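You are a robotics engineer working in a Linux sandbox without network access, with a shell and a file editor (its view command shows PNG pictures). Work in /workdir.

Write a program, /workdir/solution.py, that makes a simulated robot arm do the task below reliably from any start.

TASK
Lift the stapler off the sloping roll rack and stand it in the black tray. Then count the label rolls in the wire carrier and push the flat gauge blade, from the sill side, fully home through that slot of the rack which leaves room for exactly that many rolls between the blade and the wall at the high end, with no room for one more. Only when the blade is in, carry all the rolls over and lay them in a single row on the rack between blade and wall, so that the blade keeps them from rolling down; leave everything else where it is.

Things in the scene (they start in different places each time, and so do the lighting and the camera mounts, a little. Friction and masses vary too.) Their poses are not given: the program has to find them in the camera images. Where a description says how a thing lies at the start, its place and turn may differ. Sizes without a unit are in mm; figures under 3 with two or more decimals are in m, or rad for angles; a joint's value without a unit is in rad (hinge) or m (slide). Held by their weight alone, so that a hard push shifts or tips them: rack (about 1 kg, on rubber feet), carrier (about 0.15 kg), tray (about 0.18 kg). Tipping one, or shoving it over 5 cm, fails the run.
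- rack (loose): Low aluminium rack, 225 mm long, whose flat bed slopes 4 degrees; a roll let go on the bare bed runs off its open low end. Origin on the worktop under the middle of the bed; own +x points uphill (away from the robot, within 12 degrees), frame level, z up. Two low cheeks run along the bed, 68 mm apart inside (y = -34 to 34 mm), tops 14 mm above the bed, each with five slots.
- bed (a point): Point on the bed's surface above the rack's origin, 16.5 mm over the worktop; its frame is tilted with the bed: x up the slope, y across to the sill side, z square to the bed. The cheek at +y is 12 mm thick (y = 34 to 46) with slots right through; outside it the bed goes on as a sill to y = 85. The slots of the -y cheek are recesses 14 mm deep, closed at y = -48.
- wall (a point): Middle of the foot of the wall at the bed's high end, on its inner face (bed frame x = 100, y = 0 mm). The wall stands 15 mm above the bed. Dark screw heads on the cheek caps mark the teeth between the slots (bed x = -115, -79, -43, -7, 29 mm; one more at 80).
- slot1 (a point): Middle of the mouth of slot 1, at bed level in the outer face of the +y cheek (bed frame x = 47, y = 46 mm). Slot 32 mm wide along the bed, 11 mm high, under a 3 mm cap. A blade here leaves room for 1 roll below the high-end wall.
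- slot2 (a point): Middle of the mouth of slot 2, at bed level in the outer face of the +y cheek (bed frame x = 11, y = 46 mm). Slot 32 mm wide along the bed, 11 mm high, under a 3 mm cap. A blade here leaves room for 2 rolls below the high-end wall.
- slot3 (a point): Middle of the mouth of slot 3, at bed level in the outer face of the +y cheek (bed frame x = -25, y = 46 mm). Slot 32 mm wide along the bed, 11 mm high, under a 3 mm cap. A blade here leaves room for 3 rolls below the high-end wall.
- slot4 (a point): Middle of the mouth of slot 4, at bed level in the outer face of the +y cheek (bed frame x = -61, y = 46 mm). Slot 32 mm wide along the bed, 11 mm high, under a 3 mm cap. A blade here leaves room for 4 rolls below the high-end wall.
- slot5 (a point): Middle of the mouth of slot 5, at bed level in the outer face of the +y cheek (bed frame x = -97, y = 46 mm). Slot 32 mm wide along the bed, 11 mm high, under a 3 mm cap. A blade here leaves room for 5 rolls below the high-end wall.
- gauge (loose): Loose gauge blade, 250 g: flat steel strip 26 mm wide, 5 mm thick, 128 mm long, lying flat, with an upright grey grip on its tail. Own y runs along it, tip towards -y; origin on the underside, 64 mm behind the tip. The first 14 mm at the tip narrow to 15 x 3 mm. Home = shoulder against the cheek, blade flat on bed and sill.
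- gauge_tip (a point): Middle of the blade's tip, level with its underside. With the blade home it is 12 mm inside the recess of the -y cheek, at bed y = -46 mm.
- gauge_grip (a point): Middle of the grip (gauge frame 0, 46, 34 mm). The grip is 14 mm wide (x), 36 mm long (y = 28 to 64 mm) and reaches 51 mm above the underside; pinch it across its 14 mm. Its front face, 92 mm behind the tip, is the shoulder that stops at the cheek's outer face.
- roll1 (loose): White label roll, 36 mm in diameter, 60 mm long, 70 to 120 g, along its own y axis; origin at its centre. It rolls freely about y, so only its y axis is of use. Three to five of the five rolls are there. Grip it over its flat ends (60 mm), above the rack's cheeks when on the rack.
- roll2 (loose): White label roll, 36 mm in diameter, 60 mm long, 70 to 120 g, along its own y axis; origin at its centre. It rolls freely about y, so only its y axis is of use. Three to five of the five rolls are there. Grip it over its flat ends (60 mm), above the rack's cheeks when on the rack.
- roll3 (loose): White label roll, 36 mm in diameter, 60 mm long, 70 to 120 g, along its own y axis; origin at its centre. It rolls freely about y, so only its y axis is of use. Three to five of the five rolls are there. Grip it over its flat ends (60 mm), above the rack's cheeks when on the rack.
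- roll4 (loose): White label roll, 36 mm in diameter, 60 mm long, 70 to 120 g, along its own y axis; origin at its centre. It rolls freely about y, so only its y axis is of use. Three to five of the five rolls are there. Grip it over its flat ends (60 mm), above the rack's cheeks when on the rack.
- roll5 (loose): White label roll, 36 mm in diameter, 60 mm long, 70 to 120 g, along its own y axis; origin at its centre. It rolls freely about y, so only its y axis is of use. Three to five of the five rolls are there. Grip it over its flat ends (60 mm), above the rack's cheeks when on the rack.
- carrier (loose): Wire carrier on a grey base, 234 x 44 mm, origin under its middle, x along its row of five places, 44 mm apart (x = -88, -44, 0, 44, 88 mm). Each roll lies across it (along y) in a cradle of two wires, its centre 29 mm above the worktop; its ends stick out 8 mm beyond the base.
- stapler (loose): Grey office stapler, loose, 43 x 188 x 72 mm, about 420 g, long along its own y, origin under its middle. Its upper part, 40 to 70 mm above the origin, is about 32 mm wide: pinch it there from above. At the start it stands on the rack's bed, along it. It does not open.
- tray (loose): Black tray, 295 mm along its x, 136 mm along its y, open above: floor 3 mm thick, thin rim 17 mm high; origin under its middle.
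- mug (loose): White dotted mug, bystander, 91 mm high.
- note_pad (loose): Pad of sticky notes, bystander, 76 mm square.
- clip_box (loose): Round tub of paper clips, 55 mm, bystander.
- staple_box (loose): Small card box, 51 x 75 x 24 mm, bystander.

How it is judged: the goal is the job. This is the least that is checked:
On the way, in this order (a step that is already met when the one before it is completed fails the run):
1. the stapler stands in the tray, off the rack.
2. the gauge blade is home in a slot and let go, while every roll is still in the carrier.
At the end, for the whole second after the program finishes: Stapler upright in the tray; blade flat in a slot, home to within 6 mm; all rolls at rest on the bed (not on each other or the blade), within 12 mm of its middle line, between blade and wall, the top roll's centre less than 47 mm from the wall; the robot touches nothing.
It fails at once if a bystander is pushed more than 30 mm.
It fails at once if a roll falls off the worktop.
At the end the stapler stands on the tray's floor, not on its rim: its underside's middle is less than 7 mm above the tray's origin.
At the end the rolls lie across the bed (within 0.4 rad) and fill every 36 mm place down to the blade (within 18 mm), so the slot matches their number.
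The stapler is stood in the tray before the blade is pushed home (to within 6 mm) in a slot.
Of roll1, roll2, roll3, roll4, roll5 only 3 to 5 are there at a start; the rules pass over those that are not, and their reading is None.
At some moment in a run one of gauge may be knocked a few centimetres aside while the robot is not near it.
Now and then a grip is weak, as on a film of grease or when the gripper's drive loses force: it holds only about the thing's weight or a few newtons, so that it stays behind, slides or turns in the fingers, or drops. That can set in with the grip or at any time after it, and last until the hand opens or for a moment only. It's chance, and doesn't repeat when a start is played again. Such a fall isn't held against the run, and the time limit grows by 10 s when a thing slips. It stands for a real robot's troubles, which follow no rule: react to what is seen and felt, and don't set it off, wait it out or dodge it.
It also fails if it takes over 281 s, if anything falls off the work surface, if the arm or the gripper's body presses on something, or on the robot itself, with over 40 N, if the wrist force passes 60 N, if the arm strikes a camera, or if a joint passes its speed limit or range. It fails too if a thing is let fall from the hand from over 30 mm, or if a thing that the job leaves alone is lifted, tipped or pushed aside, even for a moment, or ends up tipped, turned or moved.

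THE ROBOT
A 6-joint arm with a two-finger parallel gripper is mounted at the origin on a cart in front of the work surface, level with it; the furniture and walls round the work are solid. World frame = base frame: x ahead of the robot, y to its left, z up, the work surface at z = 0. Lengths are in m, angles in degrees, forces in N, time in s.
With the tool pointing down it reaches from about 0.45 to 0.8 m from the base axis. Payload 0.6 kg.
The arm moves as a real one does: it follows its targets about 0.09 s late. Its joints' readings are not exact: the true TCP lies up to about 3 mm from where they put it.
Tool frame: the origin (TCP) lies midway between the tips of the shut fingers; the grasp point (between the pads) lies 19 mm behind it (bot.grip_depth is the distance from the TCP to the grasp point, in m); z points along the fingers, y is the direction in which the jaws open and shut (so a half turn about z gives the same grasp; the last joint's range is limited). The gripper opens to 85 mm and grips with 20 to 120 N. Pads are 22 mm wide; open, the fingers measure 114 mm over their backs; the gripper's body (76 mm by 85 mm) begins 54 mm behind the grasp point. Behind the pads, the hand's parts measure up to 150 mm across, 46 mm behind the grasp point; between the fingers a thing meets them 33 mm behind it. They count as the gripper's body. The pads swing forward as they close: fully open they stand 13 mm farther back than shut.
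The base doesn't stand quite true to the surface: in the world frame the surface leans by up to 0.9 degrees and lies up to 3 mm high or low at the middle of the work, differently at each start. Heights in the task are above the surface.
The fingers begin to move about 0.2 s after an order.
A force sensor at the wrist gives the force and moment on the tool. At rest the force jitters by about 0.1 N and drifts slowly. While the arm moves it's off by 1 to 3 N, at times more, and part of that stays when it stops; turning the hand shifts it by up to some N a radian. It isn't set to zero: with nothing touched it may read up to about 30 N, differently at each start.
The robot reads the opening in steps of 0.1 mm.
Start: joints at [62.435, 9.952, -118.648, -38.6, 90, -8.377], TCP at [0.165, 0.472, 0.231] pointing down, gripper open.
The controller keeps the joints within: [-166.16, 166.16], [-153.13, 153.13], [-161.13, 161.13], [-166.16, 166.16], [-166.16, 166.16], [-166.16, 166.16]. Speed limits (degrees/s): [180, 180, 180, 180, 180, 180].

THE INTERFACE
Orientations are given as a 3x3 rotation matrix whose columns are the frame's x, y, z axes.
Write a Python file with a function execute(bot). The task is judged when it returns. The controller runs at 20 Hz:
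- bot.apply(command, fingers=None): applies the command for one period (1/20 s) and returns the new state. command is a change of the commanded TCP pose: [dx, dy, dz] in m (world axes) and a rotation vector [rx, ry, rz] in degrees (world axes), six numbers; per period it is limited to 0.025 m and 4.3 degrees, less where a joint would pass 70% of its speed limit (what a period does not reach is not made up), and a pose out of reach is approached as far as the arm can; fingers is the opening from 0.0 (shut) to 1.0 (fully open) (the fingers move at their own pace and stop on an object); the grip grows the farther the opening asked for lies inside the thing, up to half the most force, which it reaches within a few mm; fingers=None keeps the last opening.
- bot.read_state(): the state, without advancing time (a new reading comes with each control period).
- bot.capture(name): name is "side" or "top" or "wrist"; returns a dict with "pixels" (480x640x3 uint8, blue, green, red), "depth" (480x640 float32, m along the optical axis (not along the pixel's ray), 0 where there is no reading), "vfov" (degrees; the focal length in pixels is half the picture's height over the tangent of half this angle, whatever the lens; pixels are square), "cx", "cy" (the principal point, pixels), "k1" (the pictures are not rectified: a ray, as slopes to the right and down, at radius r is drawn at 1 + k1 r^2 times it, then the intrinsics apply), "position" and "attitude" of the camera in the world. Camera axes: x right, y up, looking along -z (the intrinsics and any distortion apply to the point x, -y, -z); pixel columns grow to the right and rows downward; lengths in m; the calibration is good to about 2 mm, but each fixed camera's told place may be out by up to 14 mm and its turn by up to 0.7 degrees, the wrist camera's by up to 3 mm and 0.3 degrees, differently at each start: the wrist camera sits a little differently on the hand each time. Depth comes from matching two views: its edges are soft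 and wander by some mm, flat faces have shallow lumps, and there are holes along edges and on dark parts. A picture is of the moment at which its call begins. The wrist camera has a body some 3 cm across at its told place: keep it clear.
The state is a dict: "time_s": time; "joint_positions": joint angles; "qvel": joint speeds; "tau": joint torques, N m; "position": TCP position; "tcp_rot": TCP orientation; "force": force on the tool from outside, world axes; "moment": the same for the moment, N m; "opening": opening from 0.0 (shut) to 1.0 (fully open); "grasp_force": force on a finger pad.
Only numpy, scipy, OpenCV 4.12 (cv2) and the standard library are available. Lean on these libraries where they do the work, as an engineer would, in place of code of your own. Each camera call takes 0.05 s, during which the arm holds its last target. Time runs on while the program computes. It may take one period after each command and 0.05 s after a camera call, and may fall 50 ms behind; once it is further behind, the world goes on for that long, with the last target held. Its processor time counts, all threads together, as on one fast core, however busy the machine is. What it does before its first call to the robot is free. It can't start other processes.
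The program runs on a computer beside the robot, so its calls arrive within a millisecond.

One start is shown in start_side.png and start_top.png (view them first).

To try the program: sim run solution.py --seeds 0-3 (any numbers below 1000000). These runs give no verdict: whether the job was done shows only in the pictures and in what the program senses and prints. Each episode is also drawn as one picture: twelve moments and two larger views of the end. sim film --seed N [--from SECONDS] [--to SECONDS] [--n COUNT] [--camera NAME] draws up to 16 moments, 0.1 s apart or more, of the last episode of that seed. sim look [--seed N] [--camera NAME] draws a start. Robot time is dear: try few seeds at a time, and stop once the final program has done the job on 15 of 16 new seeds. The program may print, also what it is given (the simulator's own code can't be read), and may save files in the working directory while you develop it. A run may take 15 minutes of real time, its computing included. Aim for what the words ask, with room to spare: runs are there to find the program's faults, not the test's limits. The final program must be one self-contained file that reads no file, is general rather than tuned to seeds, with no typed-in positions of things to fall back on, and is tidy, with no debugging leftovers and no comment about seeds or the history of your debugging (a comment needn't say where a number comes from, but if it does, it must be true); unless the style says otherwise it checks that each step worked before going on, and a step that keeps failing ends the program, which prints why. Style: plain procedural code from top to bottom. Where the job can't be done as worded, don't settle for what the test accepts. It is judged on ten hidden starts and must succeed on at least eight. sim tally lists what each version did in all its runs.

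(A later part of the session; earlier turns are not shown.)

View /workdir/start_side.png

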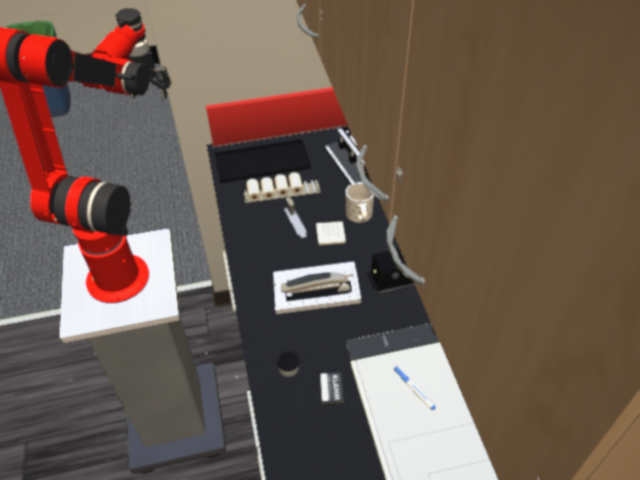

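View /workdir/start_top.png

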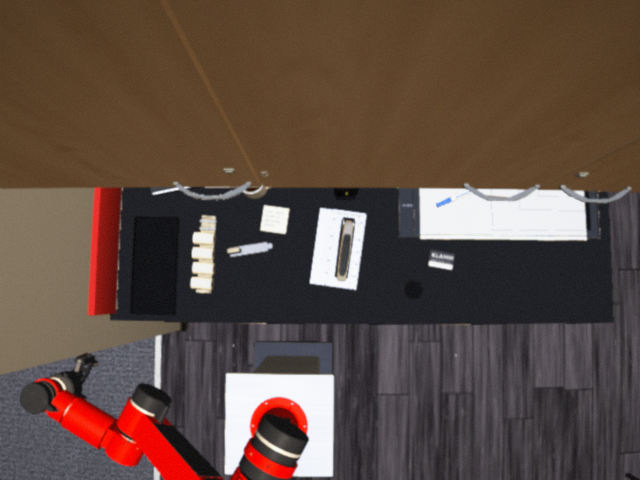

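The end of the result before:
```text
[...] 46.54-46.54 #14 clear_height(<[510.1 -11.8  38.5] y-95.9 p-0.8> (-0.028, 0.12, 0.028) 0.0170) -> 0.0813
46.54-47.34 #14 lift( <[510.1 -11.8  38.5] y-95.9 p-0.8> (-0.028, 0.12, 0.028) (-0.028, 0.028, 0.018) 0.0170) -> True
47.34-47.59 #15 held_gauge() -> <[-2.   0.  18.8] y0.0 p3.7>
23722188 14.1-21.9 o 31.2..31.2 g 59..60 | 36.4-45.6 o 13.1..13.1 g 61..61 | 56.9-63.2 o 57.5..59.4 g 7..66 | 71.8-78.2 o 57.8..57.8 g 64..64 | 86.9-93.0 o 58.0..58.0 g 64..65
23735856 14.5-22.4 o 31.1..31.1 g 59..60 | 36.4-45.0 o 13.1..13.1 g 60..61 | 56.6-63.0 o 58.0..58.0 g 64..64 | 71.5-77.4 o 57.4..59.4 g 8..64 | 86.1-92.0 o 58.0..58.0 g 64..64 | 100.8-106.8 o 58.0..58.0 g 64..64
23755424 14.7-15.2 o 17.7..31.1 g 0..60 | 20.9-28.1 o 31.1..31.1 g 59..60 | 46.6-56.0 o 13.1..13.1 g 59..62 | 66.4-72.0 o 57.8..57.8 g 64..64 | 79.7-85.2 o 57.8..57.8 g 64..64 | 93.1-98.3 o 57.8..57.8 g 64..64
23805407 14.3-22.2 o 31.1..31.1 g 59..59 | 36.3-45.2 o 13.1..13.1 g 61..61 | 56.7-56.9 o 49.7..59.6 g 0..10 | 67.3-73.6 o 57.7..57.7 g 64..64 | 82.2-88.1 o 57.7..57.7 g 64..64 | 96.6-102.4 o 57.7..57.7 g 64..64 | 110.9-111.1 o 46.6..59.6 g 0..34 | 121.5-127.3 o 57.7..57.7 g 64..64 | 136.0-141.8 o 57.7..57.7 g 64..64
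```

```bash
cd /workdir; sed -n 40,56p data/r_23755424.txt | cut -c1-200; cat >> lib.py <<'E'
def replay(S,d,i):
    c=d['shots'][i]
    class B:
        def capture(s,n): return c
        def read_state(s): return c['s']
        def apply(s,*a): return c['s']
    S.hand.update(pose=S.tool_pose(B()),opening=0.085,camera_error=c['err']); S.scene.update(d['scene'])
    return B()
def view(S,d,i):
    b=replay(S,d,i); m=S.move; S.move=lambda *a,**k:None
    v=S.look(b,(0.5,0),0,0); S.move=m; return v
E
python3 - <<'E'
from lib import *
import solution as S
d=load('23755424')
cv2.imwrite('a.png',np.vstack([np.hstack([d['shots'][i]['pixels'],zcol(view(S,d,i)['heights'])]) for i in (11,14)]))
for i in (11,14):
  v=view(S,d,i)
  for level in (0.043,0.05):
    for p,h,g in S.blobs(v,level):
        top=np.percentile(h,80); print(i,level,len(p),top,S.rectangle(p[h>top-.006]))
trace(load('23722188'),56.6,58.2); print(); trace(load('23735856'),71.2,73.0); print(); trace(d,46.4,47.6)
E
```

View /workdir/a.png

```text
47.34-47.59 #15 held_gauge() -> <[-2.   0.  18.8] y0.0 p3.7>
47.59-48.29 #15 carry_over( <[510.1 -11.8  38.5] y-95.9 p-0.8>) -> True
48.29-48.54 #16 held_gauge() -> <[-2.   0.  18.6] y0.0 p3.6>
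49.09-50.09 #16 feel( <[510.1 -10.6  40.2] y-96.2 p2.8> 0.0150 3) -> False left[0. 0. 0.]
50.09-53.34 #16 feel( <[ 500.2 -107.1   38.5] y-96.2 p2.8> 0.0350 5) -> False left[0. 0. 0.]
53.34-55.14 #16 feel( <[ 499.2 -116.1   38.9] y-96.2 p2.8> 0.0050 1.5000) -> True left[-3.7  0.1  0.2]
55.14-56.04 #16 feel( <[ 499.7 -112.5   36.6] y-96.2 p2.8> 0.0050 1.5000) -> False left[0. 0. 0.]
50.09-56.04 #16 push_home( <[ 499.6 -112.1   38.7] y-96.2 p2.8>) -> True
58.44-58.44 #17 find_bed() -> <[ 519.6 -177.4   18.6] y-6.0 p4.3>
58.44-58.44 #17 find_gauge() -> <[ 501.5 -111.1   17.6] y-96.5 p-0.7> bed<[-24.9  64.1   0.1] y-90.6 p-0.0>
61.14-61.14 #18 find_bed() -> <[ 519.  -177.5   18.7] y-5.9 p4.1>
61.14-61.14 #18 find_gauge() -> <[ 501.9 -111.1   17.4] y-95.7 p-0.5> bed<[-24.   64.3  -0.2] y-89.8 p0.0>
61.14-61.20 #18 find_rolls() -> [] bed[]
63.15-63.15 #19 find_rolls() -> [<[416.1 114.   33.7] y3.6 p0.3>,<[459.7 117.   33.9] y3.9 p0.3>] bed[]
63.20-63.20 #19 hand_clearance(<[416.1 114.   30.7] y3.6 p0.3> 0.0760) -> 0.1344
63.20-63.20 #19 hand_clearance(<[416.6 114.   30.7] y3.5 p10.3> 0.0760) -> 0.1373
63.20-63.20 #19 hand_clearance(<[417.1 114.1  30.9] y3.4 p20.3> 0.0760) -> 0.1399
11 0.043 12998 0.08490995871969727 (array([0.73009306, 0.05810879], dtype=float32), array([0.2095802, 0.9777915, 0.       ], dtype=float32), np.float32(0.087049775), np.float32(0.06820439))
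11 0.043 2916 0.05055291629351454 (array([0.5491104 , 0.10761932], dtype=float32), array([0.03213771, 0.99948347, 0.        ], dtype=float32), np.float32(0.09792254), np.float32(0.022949867))
11 0.043 2380 0.046770797705073155 (array([0.41536283, 0.1132475 ], dtype=float32), array([ 0.07336692, -0.99730504,  0.        ], dtype=float32), np.float32(0.06022743), np.float32(0.023480393))
11 0.043 2401 0.04677391682764875 (array([0.45934457, 0.11510005], dtype=float32), array([ 0.10333118, -0.994647  ,  0.        ], dtype=float32), np.float32(0.06133965), np.float32(0.023388207))
11 0.05 11393 0.08608251100174959 (array([0.7294318 , 0.05756547], dtype=float32), array([0.1937292, 0.981055 , 0.       ], dtype=float32), np.float32(0.085907586), np.float32(0.06717346))
11 0.05 721 0.05152524610955318 (array([0.5485468 , 0.07591952], dtype=float32), array([0.3714082 , 0.92846966, 0.        ], dtype=float32), np.float32(0.03318336), np.float32(0.011204037))
14 0.043 5588 0.07807828996543682 (array([0.70342124, 0.06143907], dtype=float32), array([0.20039627, 0.979715  , 0.        ], dtype=float32), np.float32(0.06110274), np.float32(0.01571125))
14 0.043 3732 0.05024381442425605 (array([0.54657495, 0.10775563], dtype=float32), array([ 0.03046389, -0.9995358 ,  0.        ], dtype=float32), np.float32(0.09683441), np.float32(0.023711957))
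14 0.043 2604 0.04677512236769933 (array([0.41537637, 0.11334987], dtype=float32), array([ 0.08631998, -0.99626744,  0.        ], dtype=float32), np.float32(0.0598522), np.float32(0.02307301))
14 0.043 2621 0.04679613858127081 (array([0.45906207, 0.11576552], dtype=float32), array([ 0.09688874, -0.99529517,  0.        ], dtype=float32), np.float32(0.06045499), np.float32(0.023103992))
14 0.05 4694 0.07953753528378693 (array([0.7028086 , 0.06173253], dtype=float32), array([0.19865318, 0.9800699 , 0.        ], dtype=float32), np.float32(0.05800596), np.float32(0.014397142))
14 0.05 774 0.05153350636851863 (array([0.5476973 , 0.07625334], dtype=float32), array([0.4243082, 0.9055178, 0.       ], dtype=float32), np.float32(0.032606468), np.float32(0.011020628))
56.62 [364.  233.4  28.4] o 58.0 gf 63.4 [-1.4  1.2 10.6] [ 0.09  0.18 -0.01]
56.67 [364.  233.4  28.3] o 58.0 gf 63.2 [-2.4  1.  12.9] [ 0.08  0.44 -0.02]
56.73 [364.  233.5  28.3] o 58.0 gf 63.2 [-2.2  0.9 11.8] [-0.    0.43 -0.02]
56.77 [364.1 233.4  28.3] o 58.0 gf 63.2 [-1.9  1.2 11.4] [ 0.07  0.43 -0.02]
56.83 [364.  233.4  28.4] o 57.8 gf 63.6 [-0.5  1.4  8.5] [ 0.17  0.17 -0.01]
56.88 [363.6 233.   28.6] o 57.8 gf 64.1 [-0.   0.5  5.6] [ 0.05  0.07 -0.02]
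56.92 [363.2 232.9  30. ] o 57.8 gf 64.1 [-0.3  0.9  5.1] [ 0.07  0.11 -0.01]
56.98 [363.3 233.   32.9] o 57.8 gf 64.1 [0.1 1.4 4.9] [ 0.06  0.11 -0.  ]
57.02 [363.5 233.   36.6] o 57.8 gf 64.1 [0.  1.  5.4] [ 0.06  0.09 -0.02]
57.08 [363.5 233.1  41. ] o 57.8 gf 64.1 [-0.5  1.   5.7] [ 0.09  0.11 -0.01]
57.12 [363.5 233.   46. ] o 57.8 gf 64.1 [0.3 1.  5.8] [ 0.05  0.09 -0.01]
57.17 [363.5 233.   51.4] o 57.8 gf 64.1 [0.2 0.5 6. ] [ 0.06  0.1  -0.01]
57.23 [363.5 233.   57.2] o 57.8 gf 64.1 [0.5 1.2 6.1] [ 0.06  0.1  -0.02]
57.27 [363.5 233.   63.2] o 57.8 gf 64.1 [0.7 0.9 5.4] [ 0.07  0.08 -0.  ]
57.33 [363.1 232.9  69. ] o 57.8 gf 64.1 [0.5 1.3 6.1] [ 0.06  0.09 -0.02]
57.38 [362.7 232.7  74.6] o 57.8 gf 64.1 [0.1 0.9 5.5] [ 0.05  0.12 -0.02]
57.42 [362.6 232.7  80.1] o 57.8 gf 64.1 [-0.1  0.8  5.9] [ 0.06  0.1  -0.  ]
57.48 [362.7 232.7  85.3] o 57.8 gf 64.1 [-0.3  0.5  6.3] [ 0.06  0.09 -0.01]
57.52 [362.7 232.7  89.8] o 57.8 gf 64.1 [0.3 0.4 6.2] [ 0.05  0.11 -0.01]
57.58 [362.7 232.7  93.6] o 57.8 gf 64.1 [0.  1.  5.7] [ 0.06  0.09 -0.01]
57.62 [362.7 232.7  96.6] o 57.8 gf 64.1 [-0.2  1.   6.3] [ 0.05  0.1  -0.01]
57.67 [362.8 232.8  98.7] o 57.8 gf 64.1 [-0.3  0.8  6.9] [ 0.06  0.11 -0.01]
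57.73 [363.1 232.9  99.8] o 57.8 gf 64.1 [-0.3  1.3  6.7] [ 0.06  0.1  -0.02]
57.77 [363.1 232.8 100. ] o 57.8 gf 64.1 [-0.5  1.4  6.5] [ 0.09  0.1  -0.01]
57.83 [363.3 231.9  99.7] o 57.8 gf 64.1 [-0.6  1.   6. ] [ 0.09  0.14 -0.01]
57.88 [364.1 230.4  99.8] o 57.8 gf 64.1 [-0.1  1.4  6. ] [ 0.1   0.1  -0.03]
57.92 [365.1 227.9  99.7] o 57.8 gf 64.1 [-0.1  1.   6.1] [ 0.1   0.1  -0.01]
57.98 [366.  224.3  99.5] o 57.8 gf 64.1 [-0.1  1.4  5.5] [ 0.1   0.12 -0.02]
58.02 [367.3 219.9  99.4] o 57.8 gf 64.1 [-0.1  1.4  6.1] [ 0.1   0.11 -0.01]
58.08 [368.9 214.7  99.5] o 59.1 gf 22.0 [-0.1  1.4  5.4] [ 0.09  0.11 -0.02]
58.12 [370.9 208.6  99.7] o 59.4 gf 7.4 [-1.   2.   5.7] [0.09 0.11 0.  ]
58.17 [373.  201.7  99.7] o 57.5 gf 65.6 [-0.9  2.2  5.7] [ 0.09  0.12 -0.02]

71.24 [496.9 225.8  29.4] o 63.4 gf 0.0 [  2.2 -10.1  -2.4] [-0.73 -0.16  0.11]
71.29 [497.3 225.9  30. ] o 58.0 gf 63.8 [  1.5 -10.5  -0.9] [-0.77 -0.04  0.13]
71.34 [497.6 226.1  30.1] o 58.0 gf 64.2 [ 2.1 -9.7  1.7] [-0.66 -0.1   0.11]
71.39 [497.4 226.1  30. ] o 58.0 gf 64.1 [  1.1 -10.4   2. ] [-0.74  0.03  0.12]
71.44 [497.4 226.1  30.1] o 58.0 gf 64.0 [  1.4 -10.2   0.5] [-0.69 -0.03  0.12]
71.49 [497.2 226.   30.1] o 58.0 gf 64.0 [  2.5 -10.2  -2.3] [-0.69 -0.18  0.12]
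71.54 [496.5 225.6  30.4] o 58.0 gf 64.2 [  2.5 -10.4  -4.1] [-0.73 -0.18  0.11]
71.59 [495.9 225.5  32.3] o 58.0 gf 64.2 [  2.  -10.4  -4.3] [-0.74 -0.17  0.12]
71.64 [496.  225.6  36.1] o 58.0 gf 64.2 [  2.1 -10.2  -4. ] [-0.73 -0.17  0.12]
71.69 [496.5 225.6  41.3] o 58.0 gf 64.2 [  2.4 -10.2  -3.3] [-0.75 -0.18  0.13]
71.74 [496.8 225.8  47.1] o 58.0 gf 64.2 [  3.2 -10.8  -2.7] [-0.75 -0.18  0.11]
71.79 [497.  225.9  53. ] o 58.0 gf 64.2 [  2.7 -10.3  -2.5] [-0.72 -0.17  0.12]
71.84 [497.2 225.9  58.9] o 58.0 gf 64.2 [  2.3 -10.5  -3.1] [-0.74 -0.16  0.11]
71.89 [497.3 225.9  64.5] o 58.0 gf 64.2 [  3.1 -10.1  -2.9] [-0.74 -0.17  0.12]
71.94 [497.3 226.   69.5] o 58.0 gf 64.2 [  2.4 -10.1  -2.8] [-0.72 -0.18  0.12]
71.99 [497.1 225.9  73.4] o 58.0 gf 64.2 [ 2.2 -9.9 -2.9] [-0.75 -0.19  0.12]
72.04 [496.9 225.8  76. ] o 58.0 gf 64.2 [  2.1 -10.5  -2.4] [-0.75 -0.17  0.12]
72.09 [496.8 225.9  77.3] o 58.0 gf 64.2 [  2.2 -10.5  -2.7] [-0.72 -0.18  0.11]
72.14 [496.6 225.7  77.5] o 58.0 gf 64.2 [  2.3 -10.2  -2.7] [-0.72 -0.18  0.12]
72.19 [496.5 225.3  77.2] o 58.0 gf 64.2 [ 2.1 -9.5 -3.1] [-0.67 -0.18  0.12]
72.24 [496.4 223.6  77. ] o 58.0 gf 64.2 [ 2.4 -9.2 -2.6] [-0.68 -0.17  0.12]
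72.29 [496.4 220.9  76.7] o 58.0 gf 64.2 [ 2.8 -9.5 -2.9] [-0.7  -0.17  0.11]
72.34 [496.4 217.4  76.8] o 58.0 gf 64.2 [ 2.4 -9.7 -2.4] [-0.69 -0.17  0.1 ]
72.39 [496.6 212.8  76.9] o 58.0 gf 64.2 [ 2.6 -9.6 -2.6] [-0.7  -0.17  0.12]
72.44 [496.7 207.4  77. ] o 58.0 gf 64.2 [ 2.1 -9.4 -3.2] [-0.69 -0.17  0.12]
72.49 [496.8 201.3  77.1] o 58.0 gf 64.2 [ 2.3 -9.9 -2.9] [-0.69 -0.17  0.11]
72.54 [496.9 194.2  77.2] o 58.0 gf 64.1 [ 2.1 -9.8 -3.5] [-0.69 -0.17  0.12]
72.59 [497.  186.5  77.3] o 58.0 gf 64.1 [ 1.7 -9.9 -2.8] [-0.7  -0.16  0.11]
72.64 [497.  178.   77.3] o 58.0 gf 64.1 [  1.1 -10.   -2.7] [-0.69 -0.18  0.13]
72.69 [497.1 168.8  77.4] o 58.0 gf 64.1 [ 2.7 -9.9 -2.9] [-0.71 -0.16  0.11]
72.74 [497.1 158.9  77.4] o 58.0 gf 64.1 [  2.5 -11.2  -2.8] [-0.69 -0.18  0.11]
72.79 [497.2 148.4  77.5] o 58.0 gf 64.1 [  1.9 -10.6  -3.1] [-0.69 -0.16  0.1 ]
72.84 [497.2 137.3  77.5] o 58.0 gf 64.1 [  1.4 -10.4  -2.8] [-0.69 -0.16  0.12]
72.89 [497.3 125.6  77.6] o 58.0 gf 64.1 [  1.2 -10.2  -2.5] [-0.72 -0.17  0.11]
72.94 [497.3 113.4  77.6] o 58.0 gf 64.1 [  2.1 -10.4  -3. ] [-0.7  -0.16  0.09]
72.99 [497.4 100.6  77.7] o 58.0 gf 64.1 [  1.  -10.3  -2.8] [-0.72 -0.15  0.1 ]

46.44 [548.2  75.8  22.6] o 13.1 gf 62.4 [ 2.2 -8.7  0.8] [-0.23 -0.13  0.  ]
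46.49 [548.2  75.9  22.6] o 13.1 gf 62.2 [ 1.7 -8.4  1.8] [-0.2  -0.07 -0.01]
46.54 [548.1  75.8  22.6] o 13.1 gf 61.6 [ 3.  -8.3 -0.9] [-0.26 -0.31  0.08]
46.59 [548.2  75.8  22.5] o 13.1 gf 62.0 [ 2.2 -8.4  0.1] [-0.21 -0.12 -0.01]
46.64 [547.9  75.8  22.6] o 13.1 gf 61.8 [ 2.3 -8.3 -1.2] [-0.19 -0.1   0.  ]
46.69 [547.4  75.8  23. ] o 13.1 gf 61.4 [ 1.8 -8.5 -2. ] [-0.19 -0.07 -0.01]
46.74 [547.1  75.8  24.8] o 13.1 gf 60.8 [ 1.6 -9.  -2.2] [-0.21 -0.03 -0.01]
46.79 [547.2  75.8  28. ] o 13.1 gf 59.8 [ 2.  -8.4 -2.3] [-0.27 -0.05 -0.01]
46.84 [547.3  75.8  32.2] o 13.1 gf 59.4 [ 1.6 -8.1 -2.4] [-0.22 -0.07  0.  ]
46.89 [547.5  75.9  37.2] o 13.1 gf 59.4 [ 1.2 -7.9 -2.4] [-0.17 -0.04 -0.01]
46.94 [547.7  75.8  42.8] o 13.1 gf 59.4 [ 1.2 -8.8 -1.6] [-0.17 -0.04 -0.01]
46.99 [548.   75.9  48.7] o 13.1 gf 59.5 [ 1.2 -8.7 -1.9] [-0.14 -0.05 -0.02]
47.04 [548.2  75.9  54.7] o 13.1 gf 59.5 [ 1.3 -8.1 -1.3] [-0.14 -0.06 -0.01]
47.09 [548.2  75.9  60.5] o 13.1 gf 59.5 [ 2.  -8.2 -1.7] [-0.14 -0.06 -0.02]
47.14 [548.3  75.9  65.9] o 13.1 gf 59.5 [ 1.7 -8.2 -1.5] [-0.14 -0.07 -0.02]
47.19 [548.2  75.9  70.8] o 13.1 gf 59.5 [ 1.7 -8.5 -1. ] [-0.14 -0.07 -0.02]
47.24 [547.9  75.9  74.8] o 13.1 gf 59.5 [ 1.9 -8.4 -0.9] [-0.15 -0.07 -0.01]
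47.29 [547.6  75.9  77.8] o 13.1 gf 59.5 [ 2.  -8.2 -0.4] [-0.16 -0.05 -0.01]
47.34 [547.6  75.9  80. ] o 13.1 gf 59.5 [ 2.2 -8.1 -0.7] [-0.14 -0.04 -0.01]
47.39 [547.9  75.9  81.3] o 13.1 gf 59.5 [ 1.9 -8.1 -0.8] [-0.15 -0.07 -0.02]
47.44 [547.8  75.9  81.5] o 13.1 gf 59.5 [ 2.  -8.1 -1.5] [-0.15 -0.08 -0.02]
47.49 [547.5  75.8  81.1] o 13.1 gf 59.5 [ 2.  -8.4 -1.9] [-0.14 -0.07 -0.01]
47.54 [547.3  75.8  80.9] o 13.1 gf 59.5 [ 1.7 -8.4 -2. ] [-0.15 -0.04 -0.  ]
```

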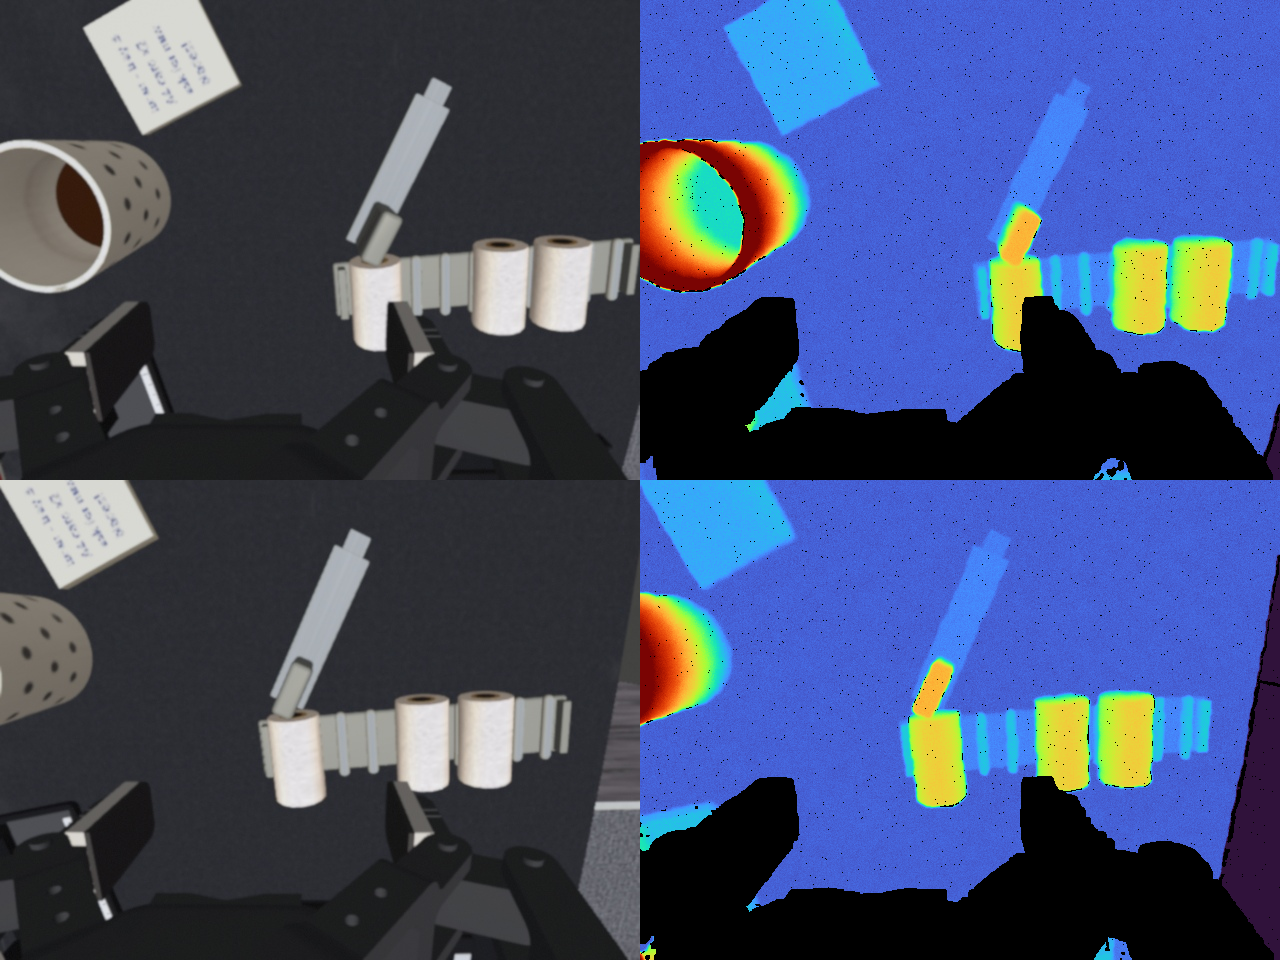

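```bash
cd /workdir; cp solution.py sol_old.py; cat > ed.py <<'E'
s=open('solution.py').read()
def rep(a,b,n=1):
    global s
    assert s.count(a)==n,(a,s.count(a)); s=s.replace(a,b)
def block(a,b,new):
    global s
    i=s.index(a); j=s.index(b,i); s=s[:i]+new+s[j:]
def save(): open('solution.py','w').write(s)
E
python3 - <<'E'
from ed import *
rep('''from scipy.spatial.transform''','''from scipy.sparse.csgraph import connected_components
from scipy.spatial import KDTree
from scipy.spatial.transform''')
block('def find_rolls','def sweep','''def find_rolls(view):
    """Frames at the centres of the lying rolls, y along the axis, nearest to the robot first.
    Stepping one radius inwards from the light surfaces, a roll's points gather on its axis."""
    light = (view["heights"] > 0.010) & (view["grey"] > 1.6 * view["table_grey"])
    share = cv2.GaussianBlur(light.astype(float), (0, 0), 2)
    smooth = cv2.GaussianBlur(np.where(light[..., None], view["points"], 0), (0, 0), 2)
    smooth = (smooth / np.maximum(share, 1e-6)[..., None])[::2, ::2]
    inner = share[::2, ::2] > 0.85
    normals = np.cross(*np.gradient(smooth, axis=(0, 1)))[inner]
    areas = np.linalg.norm(normals, axis=1)
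    if len(areas) < 100:
        return []
    votes = smooth[inner] - ROLL_RADIUS * normals / np.maximum(areas, 1e-12)[:, None]
    crowd = KDTree(votes).query_ball_point(votes, 0.003, return_length=True)
    votes = votes[crowd * np.median(areas) > 85e-6]
    if len(votes) < 50:
        return []
    tree = KDTree(votes)
    count, labels = connected_components(tree.sparse_distance_matrix(tree, 0.004), directed=False)
    rolls = []
    for label in np.flatnonzero(np.bincount(labels) > 50):
        line = votes[labels == label]
        middle = line.mean(axis=0)
        axis = np.linalg.svd(line - middle, full_matrices=False)[2][0]
        axis *= 1 if axis[1] > 0 else -1
        low, high = np.percentile((line - middle) @ axis, (1, 99))
        if 0.047 < high - low < 0.066 and abs(axis[2]) < 0.6:
            across = np.cross(axis, view["up"])
            rolls.append(frame(middle + axis * (low + high) / 2,
                               axes(across, np.cross(across, axis))))
    return sorted(rolls, key=lambda roll: roll[0, 3])


''')
rep("count, labels = connected_components(tree","_, labels = connected_components(tree")
rep('''    return {"grey": grey, "points": points, "heights": heights,
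''','''    return {"grey": grey, "points": points, "heights": heights,
            "table_grey": np.median(grey[np.abs(heights) < 0.002]),
''')
rep('''        table_grey = np.median(view["grey"][np.abs(view["heights"]) < 0.002])
        rim = (np.abs(view["heights"] - 0.015) < 0.007) & (view["grey"] < 1.5 * table_grey)''','''        rim = (np.abs(view["heights"] - 0.015) < 0.007) & (view["grey"] < 1.5 * view["table_grey"])''')
rep("for level in (0.043, 0.050, 0.057, 0.064, 0.071):","for level in np.arange(0.043, 0.073, 0.002):")
rep("""            if abs(length - 0.036) > 0.007 or abs(width - 0.014) > 0.005 or top < level + 0.003:""",
"""            if abs(length - 0.036) > 0.006 or abs(width - 0.014) > 0.004 or top < level + 0.002:""")
rep('''"""Points, heights and grey levels of each patch''','''"""Points and heights of each patch''')
rep(', view["heights"][box][patch], view["grey"][box][patch]',', view["heights"][box][patch]')
rep("for points, heights, _ in blobs","for points, heights in blobs",2)
save()
E
cat > cmp.py <<'E'
from lib import *
import solution as S, sol_old as O, time
np.set_printoptions(suppress=True,precision=1,linewidth=170)
E=[];tt=[]
for f in sorted(glob.glob('data/r_*.pkl')):
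    t=f[7:-4]; d=load(t); O.scene.update(d['scene']); out=[]
    for i,c in enumerate(d['shots']):
        if c['s']['opening']<0.95: continue
        v=view(S,d,i); t0=time.time(); a=S.find_rolls(v); t1=time.time(); g=S.find_gauge(v); tt.append((t1-t0,time.time()-t1)); b=O.find_rolls(v); g0=O.find_gauge(v)
        out.append('%d:%d/%d%s%s'%(i,len(a),len(b),'G' if g is not None else '','g' if g0 is not None else ''))
        for r in a:
            m=[q for q in b if np.linalg.norm(q[:3,3]-r[:3,3])<0.01]
            if m: E.append(np.r_[S.local(m[0],r[:3,3])*1000,S.heading(r)-S.heading(m[0]),np.degrees(r[:3,1]@v['up'])])
            else: out.append('NEW%s'%(r[:3,3]*1000))
    print(t,' '.join(out))
E=np.array(E);print(E.mean(0),E.std(0),abs(E).max(0),np.mean(tt,0)*1000,np.max(tt,0)*1000)
E
python3 cmp.py
```

```text
23722188 1:0/2Gg 2:0/3Gg 3:0/2Gg 4:0/0 5:0/0 6:0/0 7:1/2Gg 8:0/3Gg 9:0/0 10:1/2Gg 11:2/3Gg 14:0/0Gg 15:0/0Gg 16:2/2 18:1/1Gg 19:2/2 21:2/2Gg 22:2/1 NEW[545.1 371.   54.7] 24:3/3Gg
23735856 1:1/4 2:1/4Gg 3:2/4Gg 4:0/0Gg 5:0/0 6:0/0Gg 7:4/4 8:2/4 9:0/0 10:0/0Gg 11:0/0Gg 14:0/0Gg 15:0/0Gg 16:2/2 18:0/1Gg 19:3/3 21:1/2Gg 22:2/2 24:2/3Gg 25:1/1 27:3/4Gg
23755424 1:0/3 2:0/3Gg 3:1/3Gg 4:0/0 5:0/0 6:0/0 7:0/0 8:3/2G NEW[548.9 128.7  35.6] 9:2/3Gg 10:0/0 11:3/2G NEW[546.5 124.8  35. ] 12:1/2G NEW[548.7 128.5  35.7] 13:0/3Gg 14:3/2G NEW[546.6 125.6  35. ] 17:0/0Gg 18:0/0Gg 19:2/2 21:1/1Gg 22:2/2 24:2/2Gg 25:1/1 27:3/3Gg
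23805407 1:2/5 2:2/5Gg 3:2/5Gg 4:0/0Gg 5:0/0 6:0/0 7:2/5Gg 8:1/5 9:0/0 10:0/1Gg 11:3/4Gg 14:0/0Gg 15:0/0Gg 16:3/3 17:0/0Gg 18:3/3 20:0/1Gg 21:3/3 23:0/2Gg 24:3/3 26:2/3Gg 27:2/2 28:2/3Gg 29:2/2 31:3/4Gg 32:1/1 34:4/5Gg
[ 0.4  0.2  0.2  0.1 -0.1] [0.4 1.2 0.1 0.8 0.3] [1.6 3.5 0.5 2.5 0.8] [197.5  21.8] [701.4 101.7]
```

```bash
cd /workdir; cat > dbg.py <<'E'
from lib import *
import solution as S, inspect,sys
src=inspect.getsource(S.find_rolls).replace("        if 0.047","        print(len(line),(middle*1000).round(),round((high-low)*1000,1),axis.round(2))\n        if 0.047").replace("    votes = votes[crowd","    global V; V=(votes,crowd*np.median(areas));print(np.median(areas)*1e6)\n    votes = votes[crowd")
exec(src,S.__dict__)
ims=[]
for t,i in (('23805407',2),('23805407',23),('23722188',22),('23805407',8)):
    d=load(t); v=view(S,d,i); print(t,i,v['table_grey']); S.find_rolls(v)
    V,a=S.V; im=np.zeros((500,700,3),np.uint8); c=np.median(V[a>60e-6],0)
    u=((V[:,0]-c[0])*2000+350).astype(int); w=((V[:,1]-c[1])*2000+250).astype(int); m=(u>=0)&(u<700)&(w>=0)&(w<500)
    col=zcol(a[:,None],0,250e-6)[:,0]; o=np.argsort(a); o=o[m[o]]; im[w[o],u[o]]=col[o]; ims.append(im)
cv2.imwrite('a.png',np.vstack([np.hstack(ims[:2]),np.hstack(ims[2:])]))
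E
python3 dbg.py
```

View /workdir/a.png

```text
23805407 2 48.0
3.382341449187501
645 [585. 201.  36.] 48.1 [0.05 1.   0.  ]
488 [542. 201.  37.] 47.3 [0.04 1.   0.  ]
472 [498. 206.  37.] 46.4 [0.04 1.   0.01]
445 [454. 208.  38.] 45.9 [ 0.04  1.   -0.  ]
423 [409. 206.  38.] 46.1 [0.02 1.   0.01]
23805407 23 48.0
2.0646180372588736
870 [ 456. -251.   40.] 46.5 [0.04 1.   0.  ]
647 [ 421. -250.   37.] 46.5 [0.04 1.   0.  ]
23722188 22 64.0
1.859476343937542
823 [548. 371.  54.] 50.9 [-0.96  0.04  0.28]
1005 [496. 226.  30.] 48.2 [ 0.11  0.99 -0.01]
69 [493. 370.  57.] 6.3 [-0.99  0.1   0.1 ]
23805407 8 50.0
3.1766471603096273
147 [680. 118.  86.] 11.9 [0.08 0.18 0.98]
699 [542. 200.  37.] 47.5 [0.04 1.   0.  ]
717 [586. 201.  37.] 46.7 [0.05 1.   0.01]
628 [498. 205.  37.] 46.8 [ 0.03  1.   -0.  ]
711 [410. 206.  38.] 46.4 [0.05 1.   0.01]
695 [454. 206.  37.] 46.1 [ 0.03  1.   -0.  ]
152 [562. 341.  59.] 24.3 [ 0.94  0.07 -0.33]
```

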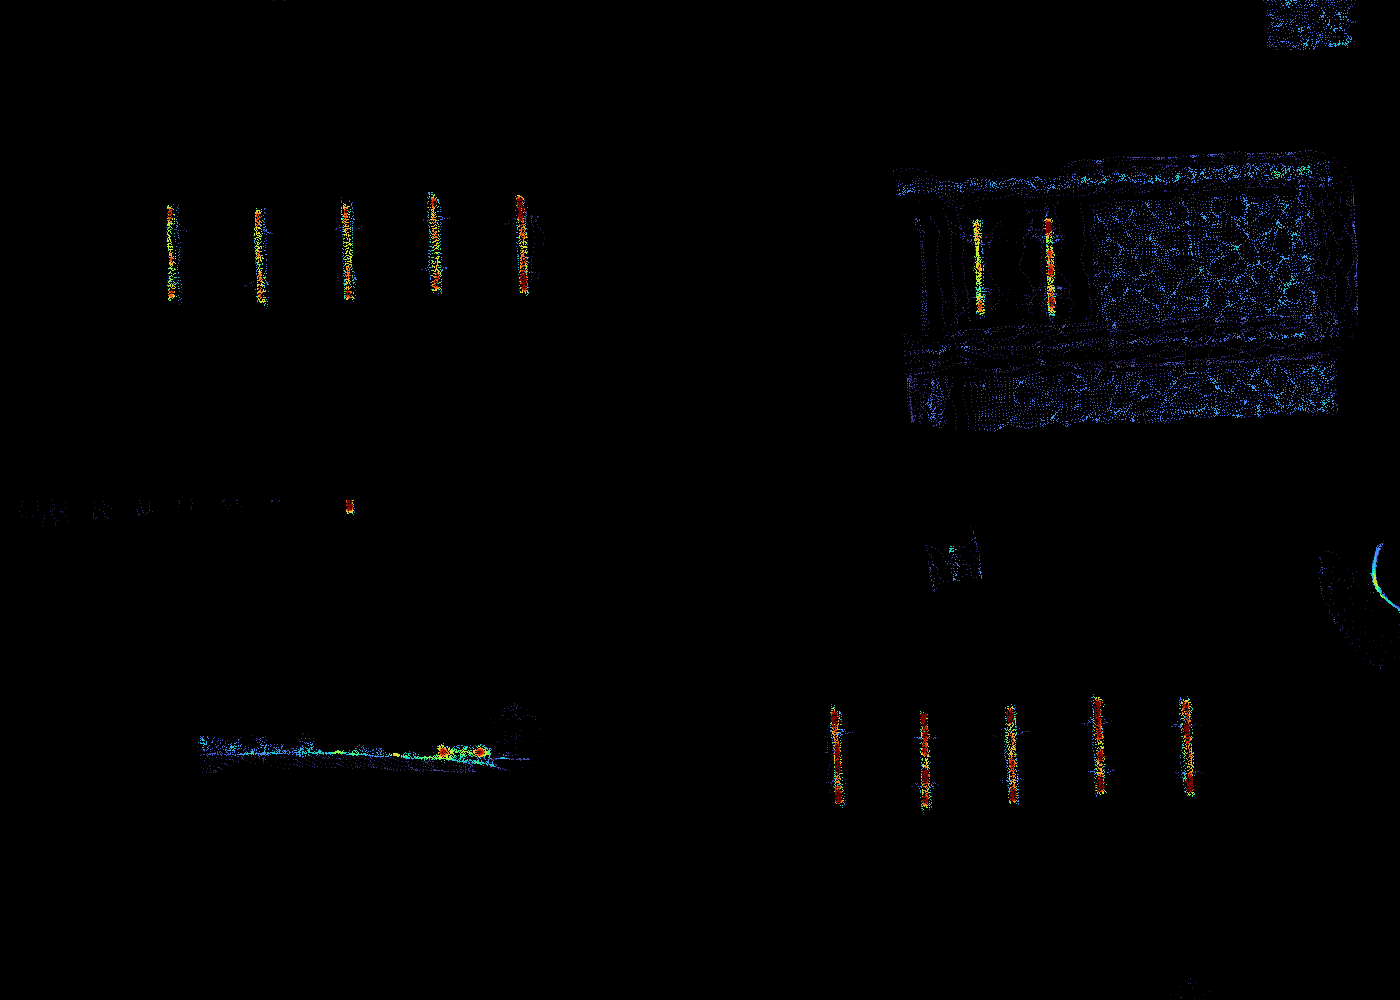

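```bash
cd /workdir; python3 - <<'E'
from ed import *
block('        if 0.047 <','    return sorted(rolls, key=lambda roll: roll[0, 3])\n\n\ndef sweep','''        if not 0.040 < high - low < 0.058 or abs(axis[2]) > 0.6:
            continue
        across = np.cross(axis, view["up"])
        roll = frame(middle + axis * (low + high) / 2, axes(across, np.cross(across, axis)))
        x, y, z = local(roll, surface).T
        back = (np.abs(x) < 0.013) & (np.abs(y) < 0.025) & (np.abs(z - 0.015) < 0.010)
        misfit = np.abs(np.hypot(x[back], z[back]) - ROLL_RADIUS)
        DBG.append((np.percentile(misfit, 90)*1000, back.sum(), (high-low)*1000, *(roll[:3,3]*1000)))
        if back.sum() > 100 and np.percentile(misfit, 90) < 0.0009:
            rolls.append(roll)
''')
rep('''    votes = smooth[inner] - ROLL''','''    surface = smooth[inner]
    votes = surface - ROLL''')
rep("85e-6","75e-6")
rep("class Failure","DBG=[]\nclass Failure")
save()
E
cat >> cmp.py <<'E'
D=np.array(getattr(S,'DBG',[[0,0,0]])); np.set_printoptions(precision=2); print(len(D),np.percentile(D[:,:3],[0,5,50,95],axis=0)); print(D[np.argsort(-D[:,0])[:14]])
E
python3 cmp.py
```

```text
23722188 1:1/2Gg 2:1/3Gg 3:1/2Gg 4:0/0 5:0/0 6:0/0 7:2/2Gg 8:3/3Gg 9:0/0 10:1/2Gg 11:2/3Gg 14:0/0Gg 15:0/0Gg 16:2/2 18:1/1Gg 19:2/2 21:2/2Gg 22:1/1 24:3/3Gg
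23735856 1:4/4 NEW[569.4 505.7 143.2] 2:2/4Gg 3:2/4Gg 4:0/0Gg 5:0/0 6:0/0Gg 7:3/4 NEW[520.6 505.1 143.1] 8:4/4 9:0/0 10:0/0Gg 11:0/0Gg 14:0/0Gg 15:0/0Gg 16:2/2 18:1/1Gg 19:3/3 21:2/2Gg 22:2/2 24:3/3Gg 25:1/1 27:4/4Gg
23755424 1:3/3 2:1/3Gg 3:1/3Gg 4:0/0 5:0/0 6:0/0 7:0/0 8:1/2G NEW[548.9 128.7  35.6] 9:3/3Gg 10:0/0 11:3/2G NEW[546.5 125.2  35. ] 12:2/2G NEW[548.7 128.6  35.7] 13:1/3Gg 14:3/2G NEW[546.6 125.8  35. ] 17:0/0Gg 18:0/0Gg 19:2/2 21:1/1Gg 22:2/2 24:2/2Gg 25:1/1 27:3/3Gg
23805407 1:3/5 2:1/5Gg 3:4/5Gg 4:0/0Gg 5:0/0 6:0/0 7:4/5Gg 8:4/5 9:0/0 10:0/1Gg 11:4/4Gg 14:0/0Gg 15:0/0Gg 16:3/3 17:0/0Gg 18:3/3 20:1/1Gg 21:3/3 23:2/2Gg 24:3/3 26:3/3Gg 27:2/2 28:3/3Gg 29:2/2 31:4/4Gg 32:1/1 34:5/5Gg
[ 0.3  0.2  0.2 -0.1 -0.1] [0.6 1.2 0.1 1.1 0.3] [4.9 3.5 0.5 7.5 0.8] [257.7  27. ] [921.7 151. ]
174 [[  0.33  65.    40.11]
 [  0.47 312.25  44.98]
 [  0.66 572.    47.67]
 [  1.25 945.7   50.03]]
[[   3.13  216.     41.65  536.33  343.07   65.15]
 [   2.63  675.     40.3   558.38  342.06   60.71]
 [   2.15   65.     47.1   519.72  342.14   65.61]
 [   1.94  638.     41.91  517.47  367.6    58.48]
 [   1.91  423.     40.11  455.82  369.41   48.63]
 [   1.55  556.     51.37  544.98  371.14   54.78]
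 [   1.41  334.     45.18  410.16  209.42   38.26]
 [   1.33  232.     42.51  452.23 -244.03   59.8 ]
 [   1.3   339.     46.09  409.41  206.04   38.38]
 [   1.23  320.     46.24  407.27  228.99   30.81]
 [   1.2   416.     47.4   410.23  240.92   33.55]
 [   1.15  321.     46.07  414.17  112.47   33.94]
 [   1.13  381.     47.28  495.66  223.03   32.63]
 [   1.1   474.     46.71  547.89  127.59   35.4 ]]
```

```bash
cd /workdir; python3 - <<'E'
from ed import *
rep('''    surface = smooth[inner]
    votes = surface - ROLL''','''    votes = smooth[inner] - ROLL''')
rep("local(roll, surface).T",'np.moveaxis(local(roll, view["points"][::2, ::2]), -1, 0)')
rep("DBG.append((np.percentile(misfit, 90)*1000, back.sum(), (high-low)*1000,",'DBG.append((np.percentile(misfit, 75)*1000, np.percentile(view["grey"][::2,::2][back],25)/view["table_grey"],np.percentile(view["grey"][::2,::2][back],25), (high-low)*1000,')
rep("np.percentile(misfit, 90) < 0.0009","True")
rep('light = (view["heights"] > 0.010) &','light = (np.abs(view["heights"] - 0.055) < 0.045) &')
save()
E
sed -i 's/\[:14\]/[:22]/; s/^D=np/D=np/' cmp.py; echo "print(D[np.argsort(D[:,1])[:14]])" >> cmp.py; python3 cmp.py
```

```text
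23722188 1:2/2Gg 2:3/3Gg 3:2/2Gg 4:0/0 5:0/0 6:0/0 7:2/2Gg 8:3/3Gg 9:0/0 10:1/2Gg 11:3/3Gg 14:0/0Gg 15:0/0Gg 16:3/2 NEW[455.8 369.4  48.6] 18:1/1Gg 19:2/2 21:2/2Gg 22:2/1 NEW[545.  371.1  54.8] 24:3/3Gg
23735856 1:3/4 2:4/4Gg 3:5/4Gg NEW[ 452.2 -244.    59.8] 4:0/0Gg 5:0/0 6:0/0Gg 7:4/4 8:4/4 9:0/0 10:0/0Gg 11:0/0Gg 14:0/0Gg 15:0/0Gg 16:2/2 18:1/1Gg 19:3/3 21:2/2Gg 22:3/2 NEW[517.5 367.6  58.5] 24:3/3Gg 25:1/1 27:4/4Gg
23755424 1:3/3 2:3/3Gg 3:3/3Gg 4:0/0 5:0/0 6:0/0 7:0/0 8:3/2G NEW[548.9 128.7  35.6] 9:3/3Gg 10:0/0 11:3/2G NEW[546.5 125.2  35. ] 12:3/2G NEW[548.8 128.9  35.8] 13:3/3Gg 14:3/2G NEW[546.6 125.8  35. ] 17:0/0Gg 18:0/0Gg 19:2/2 21:1/1Gg 22:2/2 24:2/2Gg 25:1/1 27:3/3Gg
23805407 1:5/5 2:5/5Gg 3:5/5Gg 4:0/0Gg 5:0/0 6:0/0 7:5/5Gg 8:5/5 9:0/0 10:0/1Gg 11:4/4Gg 14:0/0Gg 15:0/0Gg 16:3/3 17:0/0Gg 18:3/3 20:1/1Gg 21:4/3 NEW[536.3 343.1  65.1] 23:2/2Gg 24:3/3 26:3/3Gg 27:2/2 28:3/3Gg 29:3/2 NEW[519.7 342.1  65.6] 31:4/4Gg 32:2/1 NEW[558.4 342.1  60.7] 34:5/5Gg
[ 0.2  0.3  0.3 -0.1 -0.1] [0.6 1.2 0.1 1.  0.3] [4.9 3.5 0.5 7.5 1. ] [257.2  26.3] [801.6 135.3]
173 [[  0.69   1.47  69.  ]
 [  0.74   3.36 201.3 ]
 [  0.86   4.43 220.  ]
 [  1.03   4.81 253.8 ]]
[[   2.48    2.6   119.5    40.3   558.38  342.06   60.71]
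 [   2.19    1.48   77.     41.65  536.33  343.07   65.15]
 [   2.01    1.47   69.     47.1   519.72  342.14   65.61]
 [   1.73    2.14  113.25   41.91  517.47  367.6    58.48]
 [   1.65    1.52   97.     51.37  544.98  371.14   54.78]
 [   1.63    1.59   89.     40.11  455.82  369.41   48.63]
 [   1.18    1.63   80.     42.51  452.23 -244.03   59.8 ]
 [   1.1     4.61  235.     46.71  547.89  127.59   35.4 ]
 [   1.04    4.12  235.     49.57  497.55  227.73   33.62]
 [   1.03    4.07  228.     49.63  495.24  225.61   30.66]
 [   1.02    3.45  255.     48.14  548.78  128.93   35.85]
 [   1.02    4.43  217.     48.05  584.14  215.25   33.37]
 [   1.01    4.61  235.     46.64  547.92  127.61   35.42]
 [   1.01    4.36  218.     46.73  585.98  201.5    36.64]
 [   1.      3.85  250.     48.01  585.13  217.66   33.57]
 [   0.99    3.85  250.     46.71  541.08  224.11   33.68]
 [   0.99    3.97  238.     46.58  498.86  207.91   37.24]
 [   0.99    4.63  236.     45.24  460.21  115.84   34.84]
 [   0.99    3.98  239.     45.28  410.22  209.36   38.27]
 [   0.99    4.12  235.     47.58  541.28  224.88   33.66]
 [   0.97    4.35  213.     46.24  407.27  228.99   30.81]
 [   0.97    4.46  214.     47.66  541.67  200.67   36.77]]
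[[   2.01    1.47   69.     47.1   519.72  342.14   65.61]
 [   2.19    1.48   77.     41.65  536.33  343.07   65.15]
 [   1.65    1.52   97.     51.37  544.98  371.14   54.78]
 [   1.63    1.59   89.     40.11  455.82  369.41   48.63]
 [   1.18    1.63   80.     42.51  452.23 -244.03   59.8 ]
 [   1.73    2.14  113.25   41.91  517.47  367.6    58.48]
 [   2.48    2.6   119.5    40.3   558.38  342.06   60.71]
 [   0.95    3.36  255.     47.56  417.25  115.84   34.82]
 [   0.9     3.36  255.     46.09  461.25  118.27   35.22]
 [   0.91    3.36  255.     46.12  548.63  129.63   35.85]
 [   0.92    3.45  255.     46.46  417.15  115.95   34.85]
 [   1.02    3.45  255.     48.14  548.78  128.93   35.85]
 [   0.86    3.45  255.     46.37  461.32  117.84   35.15]
 [   0.92    3.47  253.     48.11  495.82  227.05   31.2 ]]
```

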